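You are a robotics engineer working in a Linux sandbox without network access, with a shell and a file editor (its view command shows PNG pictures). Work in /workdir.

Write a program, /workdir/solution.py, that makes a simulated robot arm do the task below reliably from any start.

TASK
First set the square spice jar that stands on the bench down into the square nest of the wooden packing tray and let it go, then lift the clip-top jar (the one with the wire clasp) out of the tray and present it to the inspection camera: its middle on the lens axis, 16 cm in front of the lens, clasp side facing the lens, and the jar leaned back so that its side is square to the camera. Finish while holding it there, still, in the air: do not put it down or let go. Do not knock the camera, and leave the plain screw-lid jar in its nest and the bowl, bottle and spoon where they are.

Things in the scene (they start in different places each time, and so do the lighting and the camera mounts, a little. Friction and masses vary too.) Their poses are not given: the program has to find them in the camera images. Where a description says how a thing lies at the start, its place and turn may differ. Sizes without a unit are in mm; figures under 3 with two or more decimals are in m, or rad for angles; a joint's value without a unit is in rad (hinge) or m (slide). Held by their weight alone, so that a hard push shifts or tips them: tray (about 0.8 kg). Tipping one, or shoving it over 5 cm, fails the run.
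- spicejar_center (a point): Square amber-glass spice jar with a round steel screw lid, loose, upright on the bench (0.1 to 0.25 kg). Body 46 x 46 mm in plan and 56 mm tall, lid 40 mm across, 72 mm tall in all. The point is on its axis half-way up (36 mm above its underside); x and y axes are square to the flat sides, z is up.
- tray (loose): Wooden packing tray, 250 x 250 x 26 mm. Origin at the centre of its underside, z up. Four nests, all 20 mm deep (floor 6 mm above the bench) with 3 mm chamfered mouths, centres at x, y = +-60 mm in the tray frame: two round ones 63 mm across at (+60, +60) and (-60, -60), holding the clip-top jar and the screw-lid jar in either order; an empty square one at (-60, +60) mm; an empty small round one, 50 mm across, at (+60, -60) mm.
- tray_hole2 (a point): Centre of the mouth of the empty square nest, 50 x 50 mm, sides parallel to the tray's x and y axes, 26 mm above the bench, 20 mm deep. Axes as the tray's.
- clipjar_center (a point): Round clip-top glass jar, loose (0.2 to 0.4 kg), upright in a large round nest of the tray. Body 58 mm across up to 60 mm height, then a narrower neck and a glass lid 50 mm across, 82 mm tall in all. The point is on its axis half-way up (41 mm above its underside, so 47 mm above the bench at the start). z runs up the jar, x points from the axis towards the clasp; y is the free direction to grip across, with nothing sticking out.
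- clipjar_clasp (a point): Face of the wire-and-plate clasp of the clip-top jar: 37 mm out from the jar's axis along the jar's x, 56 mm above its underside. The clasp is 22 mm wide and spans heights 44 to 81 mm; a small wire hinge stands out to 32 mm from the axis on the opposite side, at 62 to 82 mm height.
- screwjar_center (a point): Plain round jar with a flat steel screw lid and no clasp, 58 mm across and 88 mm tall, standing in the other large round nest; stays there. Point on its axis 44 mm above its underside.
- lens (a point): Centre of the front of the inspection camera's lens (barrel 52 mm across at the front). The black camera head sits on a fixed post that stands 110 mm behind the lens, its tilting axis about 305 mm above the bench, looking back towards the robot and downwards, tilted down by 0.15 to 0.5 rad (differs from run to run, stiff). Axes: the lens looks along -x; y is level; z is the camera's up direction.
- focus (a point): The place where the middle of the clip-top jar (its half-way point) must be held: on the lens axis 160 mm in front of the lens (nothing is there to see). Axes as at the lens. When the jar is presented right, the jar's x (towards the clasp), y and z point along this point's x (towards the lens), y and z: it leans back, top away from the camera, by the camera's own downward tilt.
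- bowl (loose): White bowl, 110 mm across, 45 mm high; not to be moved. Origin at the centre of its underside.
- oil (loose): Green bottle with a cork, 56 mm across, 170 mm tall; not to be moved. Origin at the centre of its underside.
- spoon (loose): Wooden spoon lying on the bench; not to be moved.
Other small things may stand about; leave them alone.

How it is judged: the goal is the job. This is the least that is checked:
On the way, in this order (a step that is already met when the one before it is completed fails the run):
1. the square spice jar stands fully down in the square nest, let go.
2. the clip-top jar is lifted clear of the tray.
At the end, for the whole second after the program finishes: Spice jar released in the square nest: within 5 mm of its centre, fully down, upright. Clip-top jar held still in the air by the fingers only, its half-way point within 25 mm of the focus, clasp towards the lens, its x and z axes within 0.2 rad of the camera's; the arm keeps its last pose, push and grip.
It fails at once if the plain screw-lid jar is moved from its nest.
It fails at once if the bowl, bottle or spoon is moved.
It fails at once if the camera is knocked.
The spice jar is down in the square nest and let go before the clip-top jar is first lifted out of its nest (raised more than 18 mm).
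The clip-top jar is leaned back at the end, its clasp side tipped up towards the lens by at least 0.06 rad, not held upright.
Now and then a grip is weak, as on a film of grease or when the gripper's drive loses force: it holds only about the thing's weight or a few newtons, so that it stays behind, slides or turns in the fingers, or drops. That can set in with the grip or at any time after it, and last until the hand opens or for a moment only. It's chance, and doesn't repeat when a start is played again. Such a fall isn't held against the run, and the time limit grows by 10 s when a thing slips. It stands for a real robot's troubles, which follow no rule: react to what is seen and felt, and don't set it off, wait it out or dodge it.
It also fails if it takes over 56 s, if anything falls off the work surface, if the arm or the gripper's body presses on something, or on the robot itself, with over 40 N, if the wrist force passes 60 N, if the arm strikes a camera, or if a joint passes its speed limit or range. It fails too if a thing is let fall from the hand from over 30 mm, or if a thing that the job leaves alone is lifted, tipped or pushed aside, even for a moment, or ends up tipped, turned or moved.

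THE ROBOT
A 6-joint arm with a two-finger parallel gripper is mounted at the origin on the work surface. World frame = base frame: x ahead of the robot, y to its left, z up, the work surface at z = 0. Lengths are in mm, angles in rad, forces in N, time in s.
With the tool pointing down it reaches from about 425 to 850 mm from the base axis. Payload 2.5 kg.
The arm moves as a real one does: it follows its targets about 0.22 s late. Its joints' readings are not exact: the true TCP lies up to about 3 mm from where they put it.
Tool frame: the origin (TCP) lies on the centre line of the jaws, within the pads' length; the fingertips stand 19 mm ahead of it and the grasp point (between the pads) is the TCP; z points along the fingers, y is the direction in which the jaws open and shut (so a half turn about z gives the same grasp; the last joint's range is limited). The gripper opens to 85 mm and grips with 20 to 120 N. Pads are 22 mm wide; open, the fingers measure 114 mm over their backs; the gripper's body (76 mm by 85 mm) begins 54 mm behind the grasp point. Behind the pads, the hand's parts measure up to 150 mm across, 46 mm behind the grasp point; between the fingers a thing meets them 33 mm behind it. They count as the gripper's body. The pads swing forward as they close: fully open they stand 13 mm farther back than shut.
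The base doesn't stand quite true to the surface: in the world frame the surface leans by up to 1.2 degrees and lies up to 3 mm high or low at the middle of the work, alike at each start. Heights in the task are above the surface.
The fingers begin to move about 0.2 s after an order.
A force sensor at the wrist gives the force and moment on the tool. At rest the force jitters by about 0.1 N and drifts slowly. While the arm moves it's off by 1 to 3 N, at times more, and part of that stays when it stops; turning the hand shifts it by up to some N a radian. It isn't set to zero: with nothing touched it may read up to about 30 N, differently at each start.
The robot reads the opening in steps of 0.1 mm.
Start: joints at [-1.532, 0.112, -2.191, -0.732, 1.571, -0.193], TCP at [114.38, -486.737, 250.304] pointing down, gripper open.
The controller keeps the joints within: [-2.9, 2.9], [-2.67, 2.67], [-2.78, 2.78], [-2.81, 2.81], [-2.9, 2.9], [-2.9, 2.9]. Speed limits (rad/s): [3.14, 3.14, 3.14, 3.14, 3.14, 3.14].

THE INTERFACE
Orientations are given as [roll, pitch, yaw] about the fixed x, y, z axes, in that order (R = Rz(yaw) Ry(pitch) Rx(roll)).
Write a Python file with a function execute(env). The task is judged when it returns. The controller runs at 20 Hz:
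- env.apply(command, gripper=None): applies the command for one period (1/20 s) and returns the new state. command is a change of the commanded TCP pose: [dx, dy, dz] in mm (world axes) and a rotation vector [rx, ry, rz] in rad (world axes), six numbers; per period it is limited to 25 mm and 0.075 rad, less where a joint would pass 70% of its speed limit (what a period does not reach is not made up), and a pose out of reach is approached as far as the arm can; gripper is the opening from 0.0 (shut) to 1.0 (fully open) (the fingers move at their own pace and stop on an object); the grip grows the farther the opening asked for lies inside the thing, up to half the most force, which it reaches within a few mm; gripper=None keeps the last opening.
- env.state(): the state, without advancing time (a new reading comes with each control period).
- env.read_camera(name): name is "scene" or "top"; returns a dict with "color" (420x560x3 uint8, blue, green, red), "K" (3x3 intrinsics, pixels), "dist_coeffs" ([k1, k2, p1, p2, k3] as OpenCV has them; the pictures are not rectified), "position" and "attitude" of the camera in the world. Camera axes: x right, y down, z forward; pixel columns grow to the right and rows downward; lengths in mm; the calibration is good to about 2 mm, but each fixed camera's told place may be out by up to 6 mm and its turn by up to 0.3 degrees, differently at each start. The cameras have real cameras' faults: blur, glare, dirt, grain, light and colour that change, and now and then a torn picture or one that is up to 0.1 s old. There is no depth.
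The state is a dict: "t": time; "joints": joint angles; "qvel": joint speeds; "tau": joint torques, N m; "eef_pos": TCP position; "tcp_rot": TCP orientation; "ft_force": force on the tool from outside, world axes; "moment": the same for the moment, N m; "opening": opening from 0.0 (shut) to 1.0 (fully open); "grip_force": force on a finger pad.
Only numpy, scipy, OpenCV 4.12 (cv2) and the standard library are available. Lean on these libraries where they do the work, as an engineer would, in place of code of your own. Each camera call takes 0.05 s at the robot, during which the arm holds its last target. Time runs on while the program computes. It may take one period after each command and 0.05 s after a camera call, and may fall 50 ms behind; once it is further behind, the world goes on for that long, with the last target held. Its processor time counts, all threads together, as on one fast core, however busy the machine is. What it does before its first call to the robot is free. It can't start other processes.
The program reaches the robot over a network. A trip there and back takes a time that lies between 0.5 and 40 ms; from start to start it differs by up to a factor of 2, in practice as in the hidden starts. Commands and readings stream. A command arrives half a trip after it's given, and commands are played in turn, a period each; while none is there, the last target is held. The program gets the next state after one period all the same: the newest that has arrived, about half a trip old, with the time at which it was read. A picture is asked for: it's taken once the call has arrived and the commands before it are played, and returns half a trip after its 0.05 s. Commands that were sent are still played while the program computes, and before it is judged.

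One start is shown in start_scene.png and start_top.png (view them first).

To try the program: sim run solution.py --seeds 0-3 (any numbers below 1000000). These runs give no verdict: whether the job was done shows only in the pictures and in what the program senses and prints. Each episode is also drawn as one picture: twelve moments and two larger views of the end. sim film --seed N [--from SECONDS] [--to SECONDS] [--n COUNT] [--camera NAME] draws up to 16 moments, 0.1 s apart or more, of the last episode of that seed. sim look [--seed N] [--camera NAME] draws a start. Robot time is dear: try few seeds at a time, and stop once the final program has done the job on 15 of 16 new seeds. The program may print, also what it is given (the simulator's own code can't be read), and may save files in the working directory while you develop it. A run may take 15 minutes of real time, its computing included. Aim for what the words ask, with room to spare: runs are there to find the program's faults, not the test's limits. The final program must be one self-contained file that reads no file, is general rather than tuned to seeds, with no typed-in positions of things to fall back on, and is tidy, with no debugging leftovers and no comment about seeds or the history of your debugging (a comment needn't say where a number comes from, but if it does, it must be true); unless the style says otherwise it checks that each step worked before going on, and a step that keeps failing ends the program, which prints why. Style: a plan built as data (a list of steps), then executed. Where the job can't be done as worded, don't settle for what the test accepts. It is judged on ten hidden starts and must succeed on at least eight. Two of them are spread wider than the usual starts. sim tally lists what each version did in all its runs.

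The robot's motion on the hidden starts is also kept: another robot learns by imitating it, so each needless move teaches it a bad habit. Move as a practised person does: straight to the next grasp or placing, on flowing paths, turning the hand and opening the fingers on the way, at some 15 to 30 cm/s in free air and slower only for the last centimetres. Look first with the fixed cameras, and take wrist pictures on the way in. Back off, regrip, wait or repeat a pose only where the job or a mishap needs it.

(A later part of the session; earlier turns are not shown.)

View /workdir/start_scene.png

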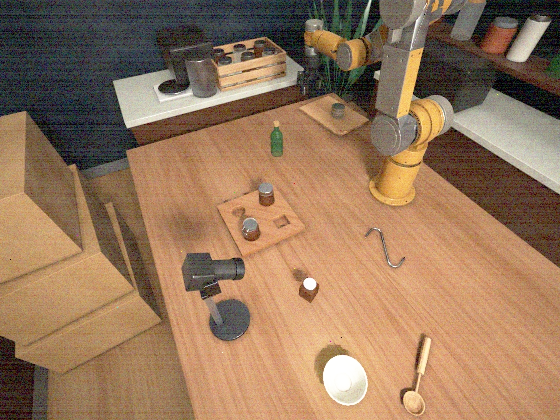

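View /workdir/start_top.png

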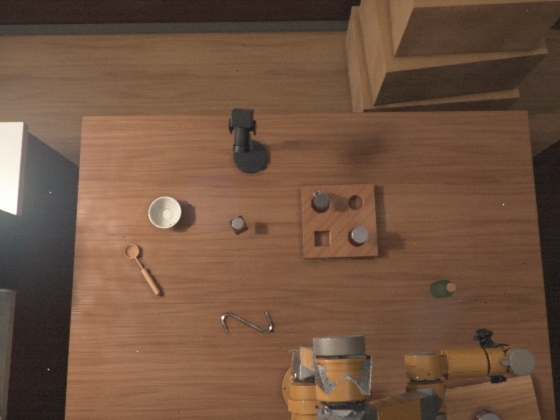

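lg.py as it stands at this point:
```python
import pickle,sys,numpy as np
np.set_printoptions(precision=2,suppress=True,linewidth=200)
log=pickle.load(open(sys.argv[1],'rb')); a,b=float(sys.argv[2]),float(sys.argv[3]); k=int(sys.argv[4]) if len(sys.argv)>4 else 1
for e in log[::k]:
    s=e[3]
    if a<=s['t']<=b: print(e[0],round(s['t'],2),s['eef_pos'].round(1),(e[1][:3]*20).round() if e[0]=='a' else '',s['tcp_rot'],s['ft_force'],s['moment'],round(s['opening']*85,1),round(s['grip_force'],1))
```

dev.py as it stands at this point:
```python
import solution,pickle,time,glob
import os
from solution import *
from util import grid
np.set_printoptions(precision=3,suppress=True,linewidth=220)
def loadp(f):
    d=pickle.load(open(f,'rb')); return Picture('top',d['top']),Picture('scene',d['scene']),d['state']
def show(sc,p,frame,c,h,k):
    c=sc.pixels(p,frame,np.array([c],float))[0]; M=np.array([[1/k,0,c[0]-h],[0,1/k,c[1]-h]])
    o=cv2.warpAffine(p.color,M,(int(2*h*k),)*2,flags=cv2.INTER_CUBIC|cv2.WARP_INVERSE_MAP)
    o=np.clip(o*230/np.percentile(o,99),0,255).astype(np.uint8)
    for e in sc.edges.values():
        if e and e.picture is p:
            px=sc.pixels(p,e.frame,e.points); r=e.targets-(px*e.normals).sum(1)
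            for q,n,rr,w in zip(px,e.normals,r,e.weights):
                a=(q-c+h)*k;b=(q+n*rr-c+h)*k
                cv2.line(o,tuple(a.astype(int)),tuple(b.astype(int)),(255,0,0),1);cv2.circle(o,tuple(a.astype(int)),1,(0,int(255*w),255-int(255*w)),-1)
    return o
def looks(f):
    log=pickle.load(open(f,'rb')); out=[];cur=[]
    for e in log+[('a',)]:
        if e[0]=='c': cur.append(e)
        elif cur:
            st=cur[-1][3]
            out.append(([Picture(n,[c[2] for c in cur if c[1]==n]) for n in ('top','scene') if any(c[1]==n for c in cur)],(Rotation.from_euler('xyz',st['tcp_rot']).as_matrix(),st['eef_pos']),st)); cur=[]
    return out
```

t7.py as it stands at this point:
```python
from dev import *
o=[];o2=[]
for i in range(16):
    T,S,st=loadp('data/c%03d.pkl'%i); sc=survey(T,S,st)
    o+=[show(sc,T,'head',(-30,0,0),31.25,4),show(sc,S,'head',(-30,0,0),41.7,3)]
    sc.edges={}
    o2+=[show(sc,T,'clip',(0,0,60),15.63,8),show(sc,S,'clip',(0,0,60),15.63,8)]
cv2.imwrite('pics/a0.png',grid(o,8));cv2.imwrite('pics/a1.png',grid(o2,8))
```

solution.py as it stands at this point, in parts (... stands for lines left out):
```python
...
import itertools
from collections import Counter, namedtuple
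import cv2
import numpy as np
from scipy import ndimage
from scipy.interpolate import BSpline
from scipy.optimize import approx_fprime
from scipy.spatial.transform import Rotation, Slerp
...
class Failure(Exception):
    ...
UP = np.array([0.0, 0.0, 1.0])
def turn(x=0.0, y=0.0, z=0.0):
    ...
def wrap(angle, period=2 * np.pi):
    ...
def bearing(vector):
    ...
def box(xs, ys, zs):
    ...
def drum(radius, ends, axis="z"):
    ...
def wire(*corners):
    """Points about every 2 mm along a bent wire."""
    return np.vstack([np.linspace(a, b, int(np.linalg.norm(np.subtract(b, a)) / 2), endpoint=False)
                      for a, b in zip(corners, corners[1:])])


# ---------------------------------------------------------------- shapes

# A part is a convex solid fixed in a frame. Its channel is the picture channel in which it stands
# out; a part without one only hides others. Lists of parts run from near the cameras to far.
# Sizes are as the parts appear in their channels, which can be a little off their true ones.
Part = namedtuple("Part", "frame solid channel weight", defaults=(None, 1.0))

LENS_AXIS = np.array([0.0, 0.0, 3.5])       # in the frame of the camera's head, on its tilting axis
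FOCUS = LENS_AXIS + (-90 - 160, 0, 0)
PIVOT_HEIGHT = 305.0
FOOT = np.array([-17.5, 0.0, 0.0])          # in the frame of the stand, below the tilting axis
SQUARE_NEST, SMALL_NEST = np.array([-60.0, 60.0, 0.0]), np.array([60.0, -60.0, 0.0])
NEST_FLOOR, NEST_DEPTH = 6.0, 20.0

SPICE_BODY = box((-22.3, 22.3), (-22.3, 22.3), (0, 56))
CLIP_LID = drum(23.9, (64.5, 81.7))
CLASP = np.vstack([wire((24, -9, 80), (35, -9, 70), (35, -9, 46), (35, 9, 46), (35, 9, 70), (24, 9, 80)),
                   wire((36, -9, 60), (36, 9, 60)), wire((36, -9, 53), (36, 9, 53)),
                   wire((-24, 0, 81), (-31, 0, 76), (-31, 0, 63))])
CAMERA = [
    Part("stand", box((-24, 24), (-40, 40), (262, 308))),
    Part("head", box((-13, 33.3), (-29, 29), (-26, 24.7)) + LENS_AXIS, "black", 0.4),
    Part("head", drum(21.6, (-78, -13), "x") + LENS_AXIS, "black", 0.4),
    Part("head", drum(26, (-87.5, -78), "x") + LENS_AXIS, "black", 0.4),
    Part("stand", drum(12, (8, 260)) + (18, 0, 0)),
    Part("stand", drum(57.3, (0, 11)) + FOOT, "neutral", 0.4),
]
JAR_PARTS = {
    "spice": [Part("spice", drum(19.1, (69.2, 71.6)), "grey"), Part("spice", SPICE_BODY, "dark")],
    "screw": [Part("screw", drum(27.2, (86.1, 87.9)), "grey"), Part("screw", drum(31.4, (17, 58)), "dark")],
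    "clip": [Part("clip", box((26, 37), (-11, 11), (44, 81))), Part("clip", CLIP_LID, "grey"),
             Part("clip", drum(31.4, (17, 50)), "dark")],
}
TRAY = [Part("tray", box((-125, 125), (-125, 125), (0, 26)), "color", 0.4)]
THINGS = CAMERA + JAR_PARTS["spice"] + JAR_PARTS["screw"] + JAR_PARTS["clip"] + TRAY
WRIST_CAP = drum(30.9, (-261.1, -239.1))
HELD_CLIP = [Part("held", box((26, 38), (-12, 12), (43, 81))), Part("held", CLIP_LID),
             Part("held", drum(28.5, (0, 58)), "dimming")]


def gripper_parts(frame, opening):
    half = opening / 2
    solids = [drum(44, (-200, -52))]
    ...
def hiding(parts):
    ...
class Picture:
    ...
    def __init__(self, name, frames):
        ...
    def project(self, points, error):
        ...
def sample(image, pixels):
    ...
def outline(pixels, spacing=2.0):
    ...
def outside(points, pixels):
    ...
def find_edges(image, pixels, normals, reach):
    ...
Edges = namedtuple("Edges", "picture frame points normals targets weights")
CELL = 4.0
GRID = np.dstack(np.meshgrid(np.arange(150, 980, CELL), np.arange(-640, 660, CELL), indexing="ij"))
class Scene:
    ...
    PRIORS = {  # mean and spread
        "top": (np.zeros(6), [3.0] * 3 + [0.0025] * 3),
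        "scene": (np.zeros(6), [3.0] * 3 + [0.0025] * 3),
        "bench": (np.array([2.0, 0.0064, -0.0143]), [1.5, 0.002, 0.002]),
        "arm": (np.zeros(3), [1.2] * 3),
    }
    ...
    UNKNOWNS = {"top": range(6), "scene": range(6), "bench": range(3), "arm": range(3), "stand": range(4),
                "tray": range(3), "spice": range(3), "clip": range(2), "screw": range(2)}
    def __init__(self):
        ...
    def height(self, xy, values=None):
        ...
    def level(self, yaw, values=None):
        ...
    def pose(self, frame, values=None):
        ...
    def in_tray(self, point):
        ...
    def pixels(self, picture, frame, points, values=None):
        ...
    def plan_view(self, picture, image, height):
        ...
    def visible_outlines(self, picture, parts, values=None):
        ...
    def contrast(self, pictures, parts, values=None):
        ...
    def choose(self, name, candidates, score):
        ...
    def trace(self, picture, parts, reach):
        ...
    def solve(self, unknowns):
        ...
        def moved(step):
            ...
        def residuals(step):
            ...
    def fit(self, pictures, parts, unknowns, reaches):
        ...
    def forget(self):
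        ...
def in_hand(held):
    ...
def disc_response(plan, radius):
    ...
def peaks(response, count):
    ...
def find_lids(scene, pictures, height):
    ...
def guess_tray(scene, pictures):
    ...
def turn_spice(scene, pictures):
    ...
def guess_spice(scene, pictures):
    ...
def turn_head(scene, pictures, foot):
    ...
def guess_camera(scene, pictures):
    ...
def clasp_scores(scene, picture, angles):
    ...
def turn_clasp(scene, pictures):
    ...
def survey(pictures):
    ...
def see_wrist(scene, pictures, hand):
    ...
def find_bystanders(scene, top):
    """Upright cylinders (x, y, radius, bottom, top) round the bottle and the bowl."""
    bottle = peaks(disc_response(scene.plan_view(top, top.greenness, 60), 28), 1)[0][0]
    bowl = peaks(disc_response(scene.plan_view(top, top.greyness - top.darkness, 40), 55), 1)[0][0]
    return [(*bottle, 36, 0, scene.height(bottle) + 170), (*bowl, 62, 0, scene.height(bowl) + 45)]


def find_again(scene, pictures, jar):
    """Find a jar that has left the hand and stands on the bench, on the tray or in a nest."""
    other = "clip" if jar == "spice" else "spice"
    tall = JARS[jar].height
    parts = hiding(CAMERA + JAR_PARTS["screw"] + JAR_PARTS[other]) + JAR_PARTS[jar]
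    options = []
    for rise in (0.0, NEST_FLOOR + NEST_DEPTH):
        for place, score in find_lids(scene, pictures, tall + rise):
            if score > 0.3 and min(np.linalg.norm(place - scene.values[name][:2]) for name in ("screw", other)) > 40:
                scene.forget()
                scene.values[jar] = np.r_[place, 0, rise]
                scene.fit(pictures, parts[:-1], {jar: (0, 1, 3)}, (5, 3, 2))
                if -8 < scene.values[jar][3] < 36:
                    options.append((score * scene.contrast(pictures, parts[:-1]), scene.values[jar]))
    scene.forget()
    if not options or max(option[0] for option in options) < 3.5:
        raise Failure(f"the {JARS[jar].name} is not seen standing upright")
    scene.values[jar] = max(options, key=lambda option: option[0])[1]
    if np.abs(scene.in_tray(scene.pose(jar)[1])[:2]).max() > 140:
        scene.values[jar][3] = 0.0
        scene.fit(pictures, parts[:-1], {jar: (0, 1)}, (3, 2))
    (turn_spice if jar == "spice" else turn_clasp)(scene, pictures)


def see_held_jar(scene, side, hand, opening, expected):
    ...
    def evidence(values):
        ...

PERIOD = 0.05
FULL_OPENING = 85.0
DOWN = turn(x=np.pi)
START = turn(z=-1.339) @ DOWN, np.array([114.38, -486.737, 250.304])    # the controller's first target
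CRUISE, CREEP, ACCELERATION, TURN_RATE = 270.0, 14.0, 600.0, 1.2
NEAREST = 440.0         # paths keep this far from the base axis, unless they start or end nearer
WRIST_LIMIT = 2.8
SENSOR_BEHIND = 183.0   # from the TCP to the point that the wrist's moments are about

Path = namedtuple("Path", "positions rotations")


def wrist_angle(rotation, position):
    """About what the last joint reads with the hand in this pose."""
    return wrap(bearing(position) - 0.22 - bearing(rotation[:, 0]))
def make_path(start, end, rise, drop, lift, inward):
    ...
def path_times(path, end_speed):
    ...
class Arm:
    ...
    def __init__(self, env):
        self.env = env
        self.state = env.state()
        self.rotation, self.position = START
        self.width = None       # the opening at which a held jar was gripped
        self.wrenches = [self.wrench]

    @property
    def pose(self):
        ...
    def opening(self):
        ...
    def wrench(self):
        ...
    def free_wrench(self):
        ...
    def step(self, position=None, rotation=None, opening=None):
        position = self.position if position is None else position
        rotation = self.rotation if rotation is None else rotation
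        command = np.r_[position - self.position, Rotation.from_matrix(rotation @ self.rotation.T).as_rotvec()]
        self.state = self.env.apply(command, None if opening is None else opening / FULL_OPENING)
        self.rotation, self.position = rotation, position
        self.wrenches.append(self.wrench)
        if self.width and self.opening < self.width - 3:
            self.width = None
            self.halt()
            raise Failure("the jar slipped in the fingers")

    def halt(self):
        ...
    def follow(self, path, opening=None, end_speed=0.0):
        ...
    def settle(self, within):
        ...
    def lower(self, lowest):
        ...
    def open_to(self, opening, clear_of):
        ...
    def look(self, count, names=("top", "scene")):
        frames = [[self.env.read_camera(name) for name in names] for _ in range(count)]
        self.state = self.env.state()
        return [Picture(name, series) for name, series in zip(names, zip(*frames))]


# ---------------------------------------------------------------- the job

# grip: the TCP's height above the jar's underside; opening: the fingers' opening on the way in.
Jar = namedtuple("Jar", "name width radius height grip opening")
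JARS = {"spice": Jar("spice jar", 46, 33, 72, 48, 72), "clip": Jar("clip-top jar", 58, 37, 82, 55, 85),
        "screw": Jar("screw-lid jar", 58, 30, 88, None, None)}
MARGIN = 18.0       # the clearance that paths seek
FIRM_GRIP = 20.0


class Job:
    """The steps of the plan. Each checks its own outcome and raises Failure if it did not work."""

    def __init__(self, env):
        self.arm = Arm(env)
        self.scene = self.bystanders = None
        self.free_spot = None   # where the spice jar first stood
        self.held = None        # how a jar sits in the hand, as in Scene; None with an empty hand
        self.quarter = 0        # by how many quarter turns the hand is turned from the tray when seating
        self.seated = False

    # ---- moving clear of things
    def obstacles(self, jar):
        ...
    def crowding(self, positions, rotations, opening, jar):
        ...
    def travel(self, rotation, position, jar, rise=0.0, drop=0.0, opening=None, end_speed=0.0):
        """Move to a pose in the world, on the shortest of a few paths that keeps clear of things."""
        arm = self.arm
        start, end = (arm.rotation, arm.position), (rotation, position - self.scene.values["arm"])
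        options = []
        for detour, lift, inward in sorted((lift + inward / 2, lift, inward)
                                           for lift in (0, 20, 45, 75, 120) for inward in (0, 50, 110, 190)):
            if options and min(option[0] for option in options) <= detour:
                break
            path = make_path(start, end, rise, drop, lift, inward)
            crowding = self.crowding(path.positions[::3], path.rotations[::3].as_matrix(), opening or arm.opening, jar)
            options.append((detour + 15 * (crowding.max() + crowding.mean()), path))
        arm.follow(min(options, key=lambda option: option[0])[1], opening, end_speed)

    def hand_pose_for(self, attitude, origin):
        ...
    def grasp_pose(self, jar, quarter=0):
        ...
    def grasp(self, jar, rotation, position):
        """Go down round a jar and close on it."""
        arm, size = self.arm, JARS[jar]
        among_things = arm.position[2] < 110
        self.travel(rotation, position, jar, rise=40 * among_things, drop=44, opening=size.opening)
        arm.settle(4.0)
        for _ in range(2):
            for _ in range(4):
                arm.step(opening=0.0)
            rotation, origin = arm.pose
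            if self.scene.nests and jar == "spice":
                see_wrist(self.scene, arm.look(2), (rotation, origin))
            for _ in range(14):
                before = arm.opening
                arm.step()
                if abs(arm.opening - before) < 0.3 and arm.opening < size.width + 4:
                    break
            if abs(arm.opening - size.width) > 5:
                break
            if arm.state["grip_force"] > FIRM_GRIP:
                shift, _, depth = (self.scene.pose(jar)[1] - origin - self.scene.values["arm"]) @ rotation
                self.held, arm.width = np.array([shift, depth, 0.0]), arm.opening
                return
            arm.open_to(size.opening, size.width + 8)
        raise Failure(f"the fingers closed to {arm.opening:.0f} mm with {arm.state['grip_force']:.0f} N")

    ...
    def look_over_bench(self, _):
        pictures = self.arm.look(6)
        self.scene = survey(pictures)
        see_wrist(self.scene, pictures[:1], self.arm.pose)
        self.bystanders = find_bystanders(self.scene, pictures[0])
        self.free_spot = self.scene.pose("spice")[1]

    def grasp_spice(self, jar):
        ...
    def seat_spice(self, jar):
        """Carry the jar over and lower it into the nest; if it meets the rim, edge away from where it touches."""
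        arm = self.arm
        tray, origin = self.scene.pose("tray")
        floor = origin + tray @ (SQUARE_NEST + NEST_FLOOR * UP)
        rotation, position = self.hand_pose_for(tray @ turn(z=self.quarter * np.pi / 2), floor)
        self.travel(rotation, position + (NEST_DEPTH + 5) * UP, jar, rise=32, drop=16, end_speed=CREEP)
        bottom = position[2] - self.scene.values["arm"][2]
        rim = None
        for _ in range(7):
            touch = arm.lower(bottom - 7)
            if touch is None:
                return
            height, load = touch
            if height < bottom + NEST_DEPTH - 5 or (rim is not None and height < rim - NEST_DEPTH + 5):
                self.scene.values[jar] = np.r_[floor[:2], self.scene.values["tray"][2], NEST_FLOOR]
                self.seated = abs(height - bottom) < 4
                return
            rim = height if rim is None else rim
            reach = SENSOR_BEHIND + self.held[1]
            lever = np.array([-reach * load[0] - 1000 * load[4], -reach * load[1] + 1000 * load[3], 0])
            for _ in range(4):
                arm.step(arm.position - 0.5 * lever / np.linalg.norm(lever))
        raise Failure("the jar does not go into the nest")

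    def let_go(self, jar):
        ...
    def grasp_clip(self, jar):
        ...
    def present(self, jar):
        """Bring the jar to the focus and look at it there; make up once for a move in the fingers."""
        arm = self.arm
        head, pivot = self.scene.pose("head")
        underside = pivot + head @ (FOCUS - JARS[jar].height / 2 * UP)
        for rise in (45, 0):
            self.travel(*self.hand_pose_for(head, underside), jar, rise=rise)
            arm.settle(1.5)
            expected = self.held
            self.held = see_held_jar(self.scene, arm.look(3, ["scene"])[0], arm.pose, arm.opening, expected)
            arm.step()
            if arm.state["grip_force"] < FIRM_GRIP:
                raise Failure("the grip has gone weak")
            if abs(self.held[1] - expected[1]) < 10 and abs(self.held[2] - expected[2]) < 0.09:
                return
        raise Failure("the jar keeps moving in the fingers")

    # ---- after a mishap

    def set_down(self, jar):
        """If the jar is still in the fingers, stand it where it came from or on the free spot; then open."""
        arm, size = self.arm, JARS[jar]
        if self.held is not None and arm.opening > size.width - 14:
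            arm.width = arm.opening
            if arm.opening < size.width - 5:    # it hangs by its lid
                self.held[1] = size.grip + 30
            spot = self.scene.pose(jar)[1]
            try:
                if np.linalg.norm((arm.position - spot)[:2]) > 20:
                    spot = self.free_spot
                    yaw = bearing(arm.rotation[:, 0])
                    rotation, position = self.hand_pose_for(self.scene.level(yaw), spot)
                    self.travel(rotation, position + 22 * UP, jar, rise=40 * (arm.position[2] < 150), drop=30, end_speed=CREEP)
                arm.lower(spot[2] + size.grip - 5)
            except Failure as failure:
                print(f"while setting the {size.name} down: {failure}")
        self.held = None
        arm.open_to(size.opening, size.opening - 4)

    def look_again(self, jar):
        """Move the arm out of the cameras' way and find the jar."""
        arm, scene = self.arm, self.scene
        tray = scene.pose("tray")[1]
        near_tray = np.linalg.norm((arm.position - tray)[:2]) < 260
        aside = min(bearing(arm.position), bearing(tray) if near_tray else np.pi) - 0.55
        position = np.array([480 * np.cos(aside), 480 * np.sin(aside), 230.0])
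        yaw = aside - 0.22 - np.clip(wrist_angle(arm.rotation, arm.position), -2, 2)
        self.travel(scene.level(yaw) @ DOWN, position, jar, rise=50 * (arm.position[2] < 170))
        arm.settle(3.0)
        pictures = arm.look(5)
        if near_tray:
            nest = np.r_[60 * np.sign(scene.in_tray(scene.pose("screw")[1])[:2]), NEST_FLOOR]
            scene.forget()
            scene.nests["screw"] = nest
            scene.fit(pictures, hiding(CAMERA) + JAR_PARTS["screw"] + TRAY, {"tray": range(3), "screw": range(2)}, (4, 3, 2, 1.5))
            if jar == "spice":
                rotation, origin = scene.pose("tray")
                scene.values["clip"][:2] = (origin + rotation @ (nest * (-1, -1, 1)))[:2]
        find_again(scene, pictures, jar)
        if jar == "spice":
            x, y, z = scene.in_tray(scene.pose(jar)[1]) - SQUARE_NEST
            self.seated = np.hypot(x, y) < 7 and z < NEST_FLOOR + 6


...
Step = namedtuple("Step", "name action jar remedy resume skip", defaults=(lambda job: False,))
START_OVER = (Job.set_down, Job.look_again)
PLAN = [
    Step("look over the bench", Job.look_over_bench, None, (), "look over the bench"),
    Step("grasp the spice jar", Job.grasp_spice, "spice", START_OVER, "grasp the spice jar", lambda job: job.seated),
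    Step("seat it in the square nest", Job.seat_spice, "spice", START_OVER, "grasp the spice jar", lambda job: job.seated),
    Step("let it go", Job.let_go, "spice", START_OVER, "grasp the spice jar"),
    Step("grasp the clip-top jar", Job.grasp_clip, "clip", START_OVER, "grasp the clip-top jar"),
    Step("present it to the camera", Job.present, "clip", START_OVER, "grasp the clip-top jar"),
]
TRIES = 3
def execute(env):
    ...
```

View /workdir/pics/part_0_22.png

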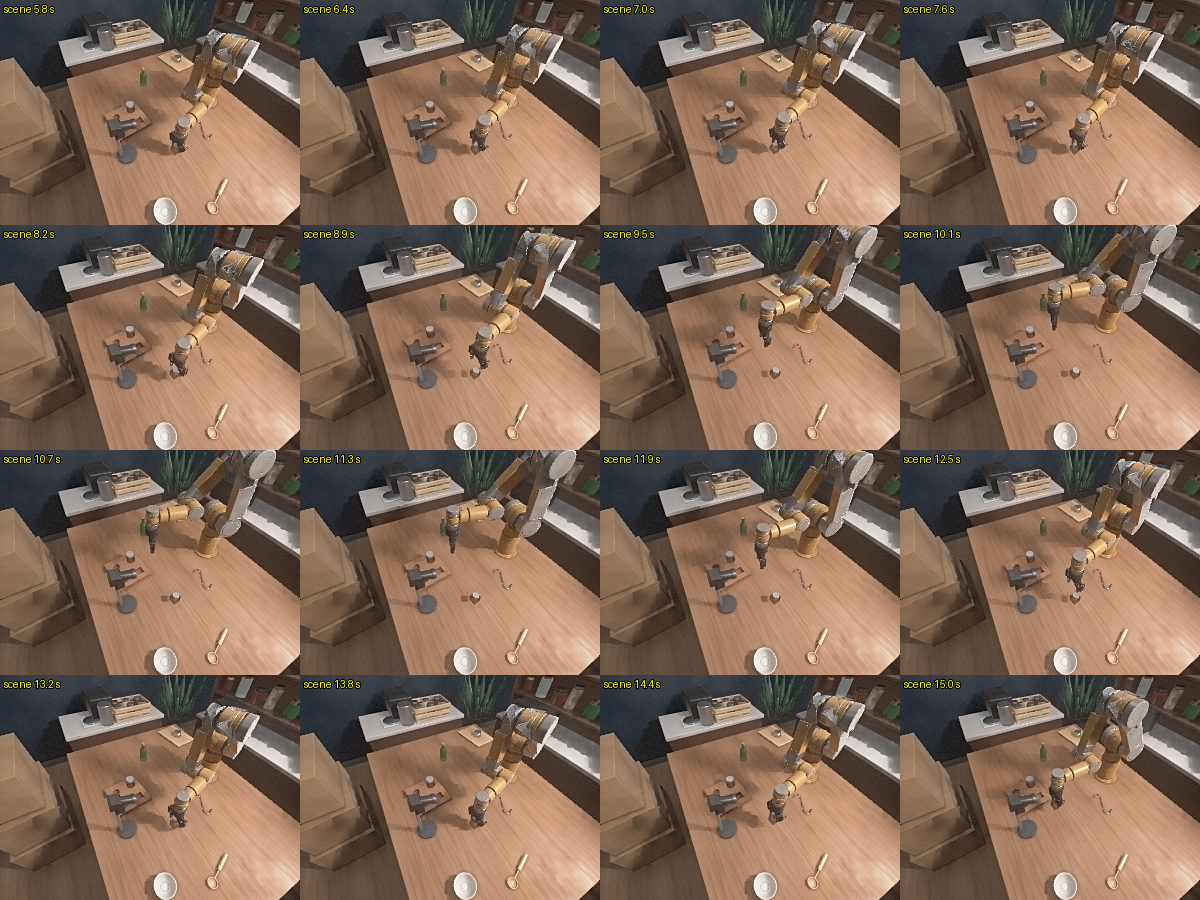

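```bash
cd /workdir; python3 lg.py data/s026.pkl 6.8 7.1; python3 - <<'E'
s=open('solution.py').read()
def rep(a,b):
    global s
    assert s.count(a)==1,(s.count(a),a); s=s.replace(a,b)
rep('drum(28.5, (0, 58)), "dimming"','drum(28.5, (2, 58)), "dimming"')
rep('''def find_again(scene''','''def find_room(scene, top):
    """For each cell of GRID, how far it is to anything that does not look like bare bench."""
    plans = [scene.plan_view(top, image, 0) / scale for image, scale in ((top.greyness, 0.14), (top.greenness, 0.04), (top.darkness, 0.25))]
    odd = np.any([np.abs(cv2.blur(plan, (3, 3)) - cv2.blur(plan, (31, 31))) > 1 for plan in plans], axis=0)
    return CELL * ndimage.distance_transform_edt(~odd)


def find_again(scene''')
rep('''WRIST_LIMIT = 2.8
''','''WRIST_LIMIT = 2.8
FIRM_GRIP = 20.0
''')
rep('''MARGIN = 18.0       # the clearance that paths seek
FIRM_GRIP = 20.0
''','''MARGIN = 18.0       # the clearance that paths seek
''')
rep('''        self.width = None       # the opening at which a held jar was gripped
''','''        self.width = None       # the opening at which a held jar was gripped
        self.needs_firm_grip = False
        self.weak_periods = 0
''')
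rep('''        if self.width and self.opening < self.width - 3:
            self.width = None
            self.halt()
            raise Failure("the jar slipped in the fingers")
''','''        self.weak_periods = self.weak_periods + 1 if self.state["grip_force"] < FIRM_GRIP else 0
        slipped = self.width and self.opening < self.width - 3
        if slipped or (self.needs_firm_grip and self.weak_periods >= 3):
            self.width, self.needs_firm_grip = None, False
            self.halt()
            raise Failure("the jar slipped in the fingers" if slipped else "the grip went weak")
''')
rep('''        self.width = None
        for _ in range(25):''','''        self.width, self.needs_firm_grip = None, False
        for _ in range(25):''')
rep('''        self.scene = self.bystanders = None
        self.free_spot = None   # where the spice jar first stood
''','''        self.scene = self.bystanders = self.room = None
''')
rep('''        self.seated = False

''','''        self.seated = False     # the spice jar is known to stand on the floor of its nest
        self.put_back = False   # after a mishap, the jar was stood again just where it was picked up

''')
rep("        self.free_spot = self.scene.pose(\"spice\")[1]\n","        self.room = find_room(self.scene, pictures[0])\n")
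rep('''            crowding = self.crowding(path.positions[::3], path.rotations[::3].as_matrix(), opening or arm.opening, jar)
            options.append((detour + 15 * (crowding.max() + crowding.mean()), path))
''','''            # Straight above its two ends every path is the same.
            between = np.flatnonzero(np.min([np.linalg.norm((path.positions - pose[1])[:, :2], axis=1)
                                             for pose in (start, end)], axis=0) > 6)[::3]
            crowding = np.zeros(1) if len(between) == 0 else self.crowding(
                path.positions[between], path.rotations[between].as_matrix(), opening or arm.opening, jar)
            options.append((detour + 15 * (crowding.max() + crowding.mean()), path))
''')
rep('''        among_things = arm.position[2] < 110
        self.travel(rotation, position, jar, rise=40 * among_things, drop=44, opening=size.opening)
''','''        if self.put_back:
            self.travel(rotation, position, jar)
        else:
            self.travel(rotation, position, jar, rise=40 * (arm.position[2] < 110), drop=44, opening=size.opening)
        self.put_back = False
''')
rep('''            if self.scene.nests and jar == "spice":
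''','''            if len(self.scene.hands) == 1 and self.scene.edges:
''')
rep('''                self.held, arm.width = np.array([shift, depth, 0.0]), arm.opening
''','''                self.held = np.array([shift, depth, 0.0])
                arm.width, arm.needs_firm_grip = arm.opening, True
''')
rep('''        bottom = position[2] - self.scene.values["arm"][2]
''','''        arm.needs_firm_grip = False     # from here a jar that slides goes where it is meant to
        bottom = position[2] - self.scene.values["arm"][2]
''')
rep("self.seated = abs(height - bottom) < 4","self.seated = abs(height - bottom) < 8")
rep('''            arm.step()
            if arm.state["grip_force"] < FIRM_GRIP:
                raise Failure("the grip has gone weak")
''','''            arm.step()
            if arm.weak_periods:
                raise Failure("the grip went weak")
''')
a=s.index("    def set_down(self");b=s.index("    def look_again(self")
s=s[:a]+'''    def holds(self, jar):
        return self.held is not None and self.arm.opening > JARS[jar].width - 16

    def nearest_free_spot(self, jar):
        """The nearest place on the bare bench with room to stand the jar and to pick it up again."""
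        things = self.obstacles(jar)
        cells = np.dstack([GRID, self.scene.height(GRID)])
        reach = np.linalg.norm(GRID, axis=-1)
        spare = np.min([self.room - 50, np.abs(self.scene.in_tray(cells)[..., :2]).max(-1) - 185, reach - 460, 700 - reach,
                        (np.linalg.norm(GRID[..., None, :] - things[:, :2], axis=-1) - things[:, 2]).min(-1) - 85], axis=0)
        cost = np.linalg.norm(GRID - self.arm.position[:2], axis=-1) - 20 * np.minimum(spare, 0)
        return cells[np.unravel_index(np.argmin(cost), cost.shape)]

    def set_down(self, jar):
        """If the jar is still in the fingers, stand it on the nearest good place; then open them."""
        arm, size = self.arm, JARS[jar]
        arm.needs_firm_grip = False
        tray, origin = self.scene.pose("tray")
        homes = [self.scene.pose(jar)[1]] + [origin + tray @ (SQUARE_NEST + NEST_FLOOR * UP)] * (jar == "spice")
        near = [np.linalg.norm((arm.position - home)[:2]) < 30 for home in homes]
        spot = homes[near.index(True)] if any(near) else None
        for _ in range(3):
            if not self.holds(jar):
                break
            spot = self.nearest_free_spot(jar) if spot is None else spot
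            arm.width = arm.opening
            if arm.opening < size.width - 4:    # it hangs by its lid
                self.held[1] = size.grip + 30
            rotation, position = self.hand_pose_for(self.scene.level(bearing(arm.rotation[:, 0])), spot)
            try:
                if np.linalg.norm((arm.position - position)[:2]) < 35:
                    height = min(arm.position[2], position[2] + 26 + NEST_DEPTH * any(near))
                    self.travel(rotation, np.r_[position[:2], height + self.scene.values["arm"][2]], jar)
                else:
                    self.travel(rotation, position + 22 * UP, jar, rise=20 * (arm.position[2] < 130), drop=25, end_speed=CREEP)
                touch = arm.lower(spot[2] + size.grip - 4)
            except Failure as failure:
                print(f"while setting the {size.name} down: {failure}")
            else:
                stands = touch is None or touch[0] < position[2] + 12
                self.put_back = near[0] and stands
                break
        else:
            if self.holds(jar):
                raise Failure(f"the {size.name} cannot be set down")
        self.held = None
        arm.open_to(size.opening, size.width + 10)

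'''+s[b:]
rep('''        arm, scene = self.arm, self.scene
        tray = scene.pose("tray")[1]
''','''        if self.put_back:
            return
        arm, scene = self.arm, self.scene
        tray = scene.pose("tray")[1]
''')
rep('''"""Move the arm out of the cameras' way and find the jar."""''','''"""Unless the jar was put back, move the arm out of the cameras' way and find it."""''')
open('solution.py','w').write(s)
E
cat > t14.py <<'E'
from dev import *
o=[]
for i in range(0,16):
    T,S,st=loadp('data/c%03d.pkl'%i); sc=survey([T,S]); r=find_room(sc,T); p=sc.plan_view(T,T.color,0).clip(0,255).astype(np.uint8); p[r==0]=(255,0,0); p[r>50,1]=255; o.append(p[::-1,::-1])
cv2.imwrite('pics/a0.png',grid(o,4))
E
python3 t14.py
```

View /workdir/pics/a0.png

```text
a 6.82 [416.8 145.7  95.2] [  43. -262.    6.] [ 3.13 -0.   -0.17] [ 7.37 -2.28 -7.17] [ 0.08 -0.31  0.19] 44.8 66.3
a 6.87 [419.2 132.9  95.6] [  42. -262.    6.] [ 3.13 -0.   -0.21] [ 5.44 -1.78 -8.97] [ 0.08 -0.3   0.19] 44.8 65.1
a 6.92 [421.5 120.   95.9] [  39. -263.    6.] [ 3.13 -0.01 -0.25] [ 5.81 -2.77 -7.64] [ 0.05 -0.31  0.17] 45.5 14.2
a 6.97 [423.8 107.   96.3] [  34. -263.    6.] [ 3.13 -0.01 -0.3 ] [ 6.62 -3.04 -7.37] [ 0.05 -0.31  0.18] 45.6 10.9
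a 7.02 [426.   94.   96.6] [  27. -264.    6.] [ 3.13 -0.01 -0.34] [ 7.22 -3.94 -7.59] [ 0.04 -0.39  0.16] 44.6 61.5
a 7.07 [427.9  81.   96.9] [  20. -265.    6.] [ 3.13 -0.01 -0.39] [ 7.81 -3.64 -5.5 ] [ 0.02 -0.29  0.16] 44.6 68.7
```

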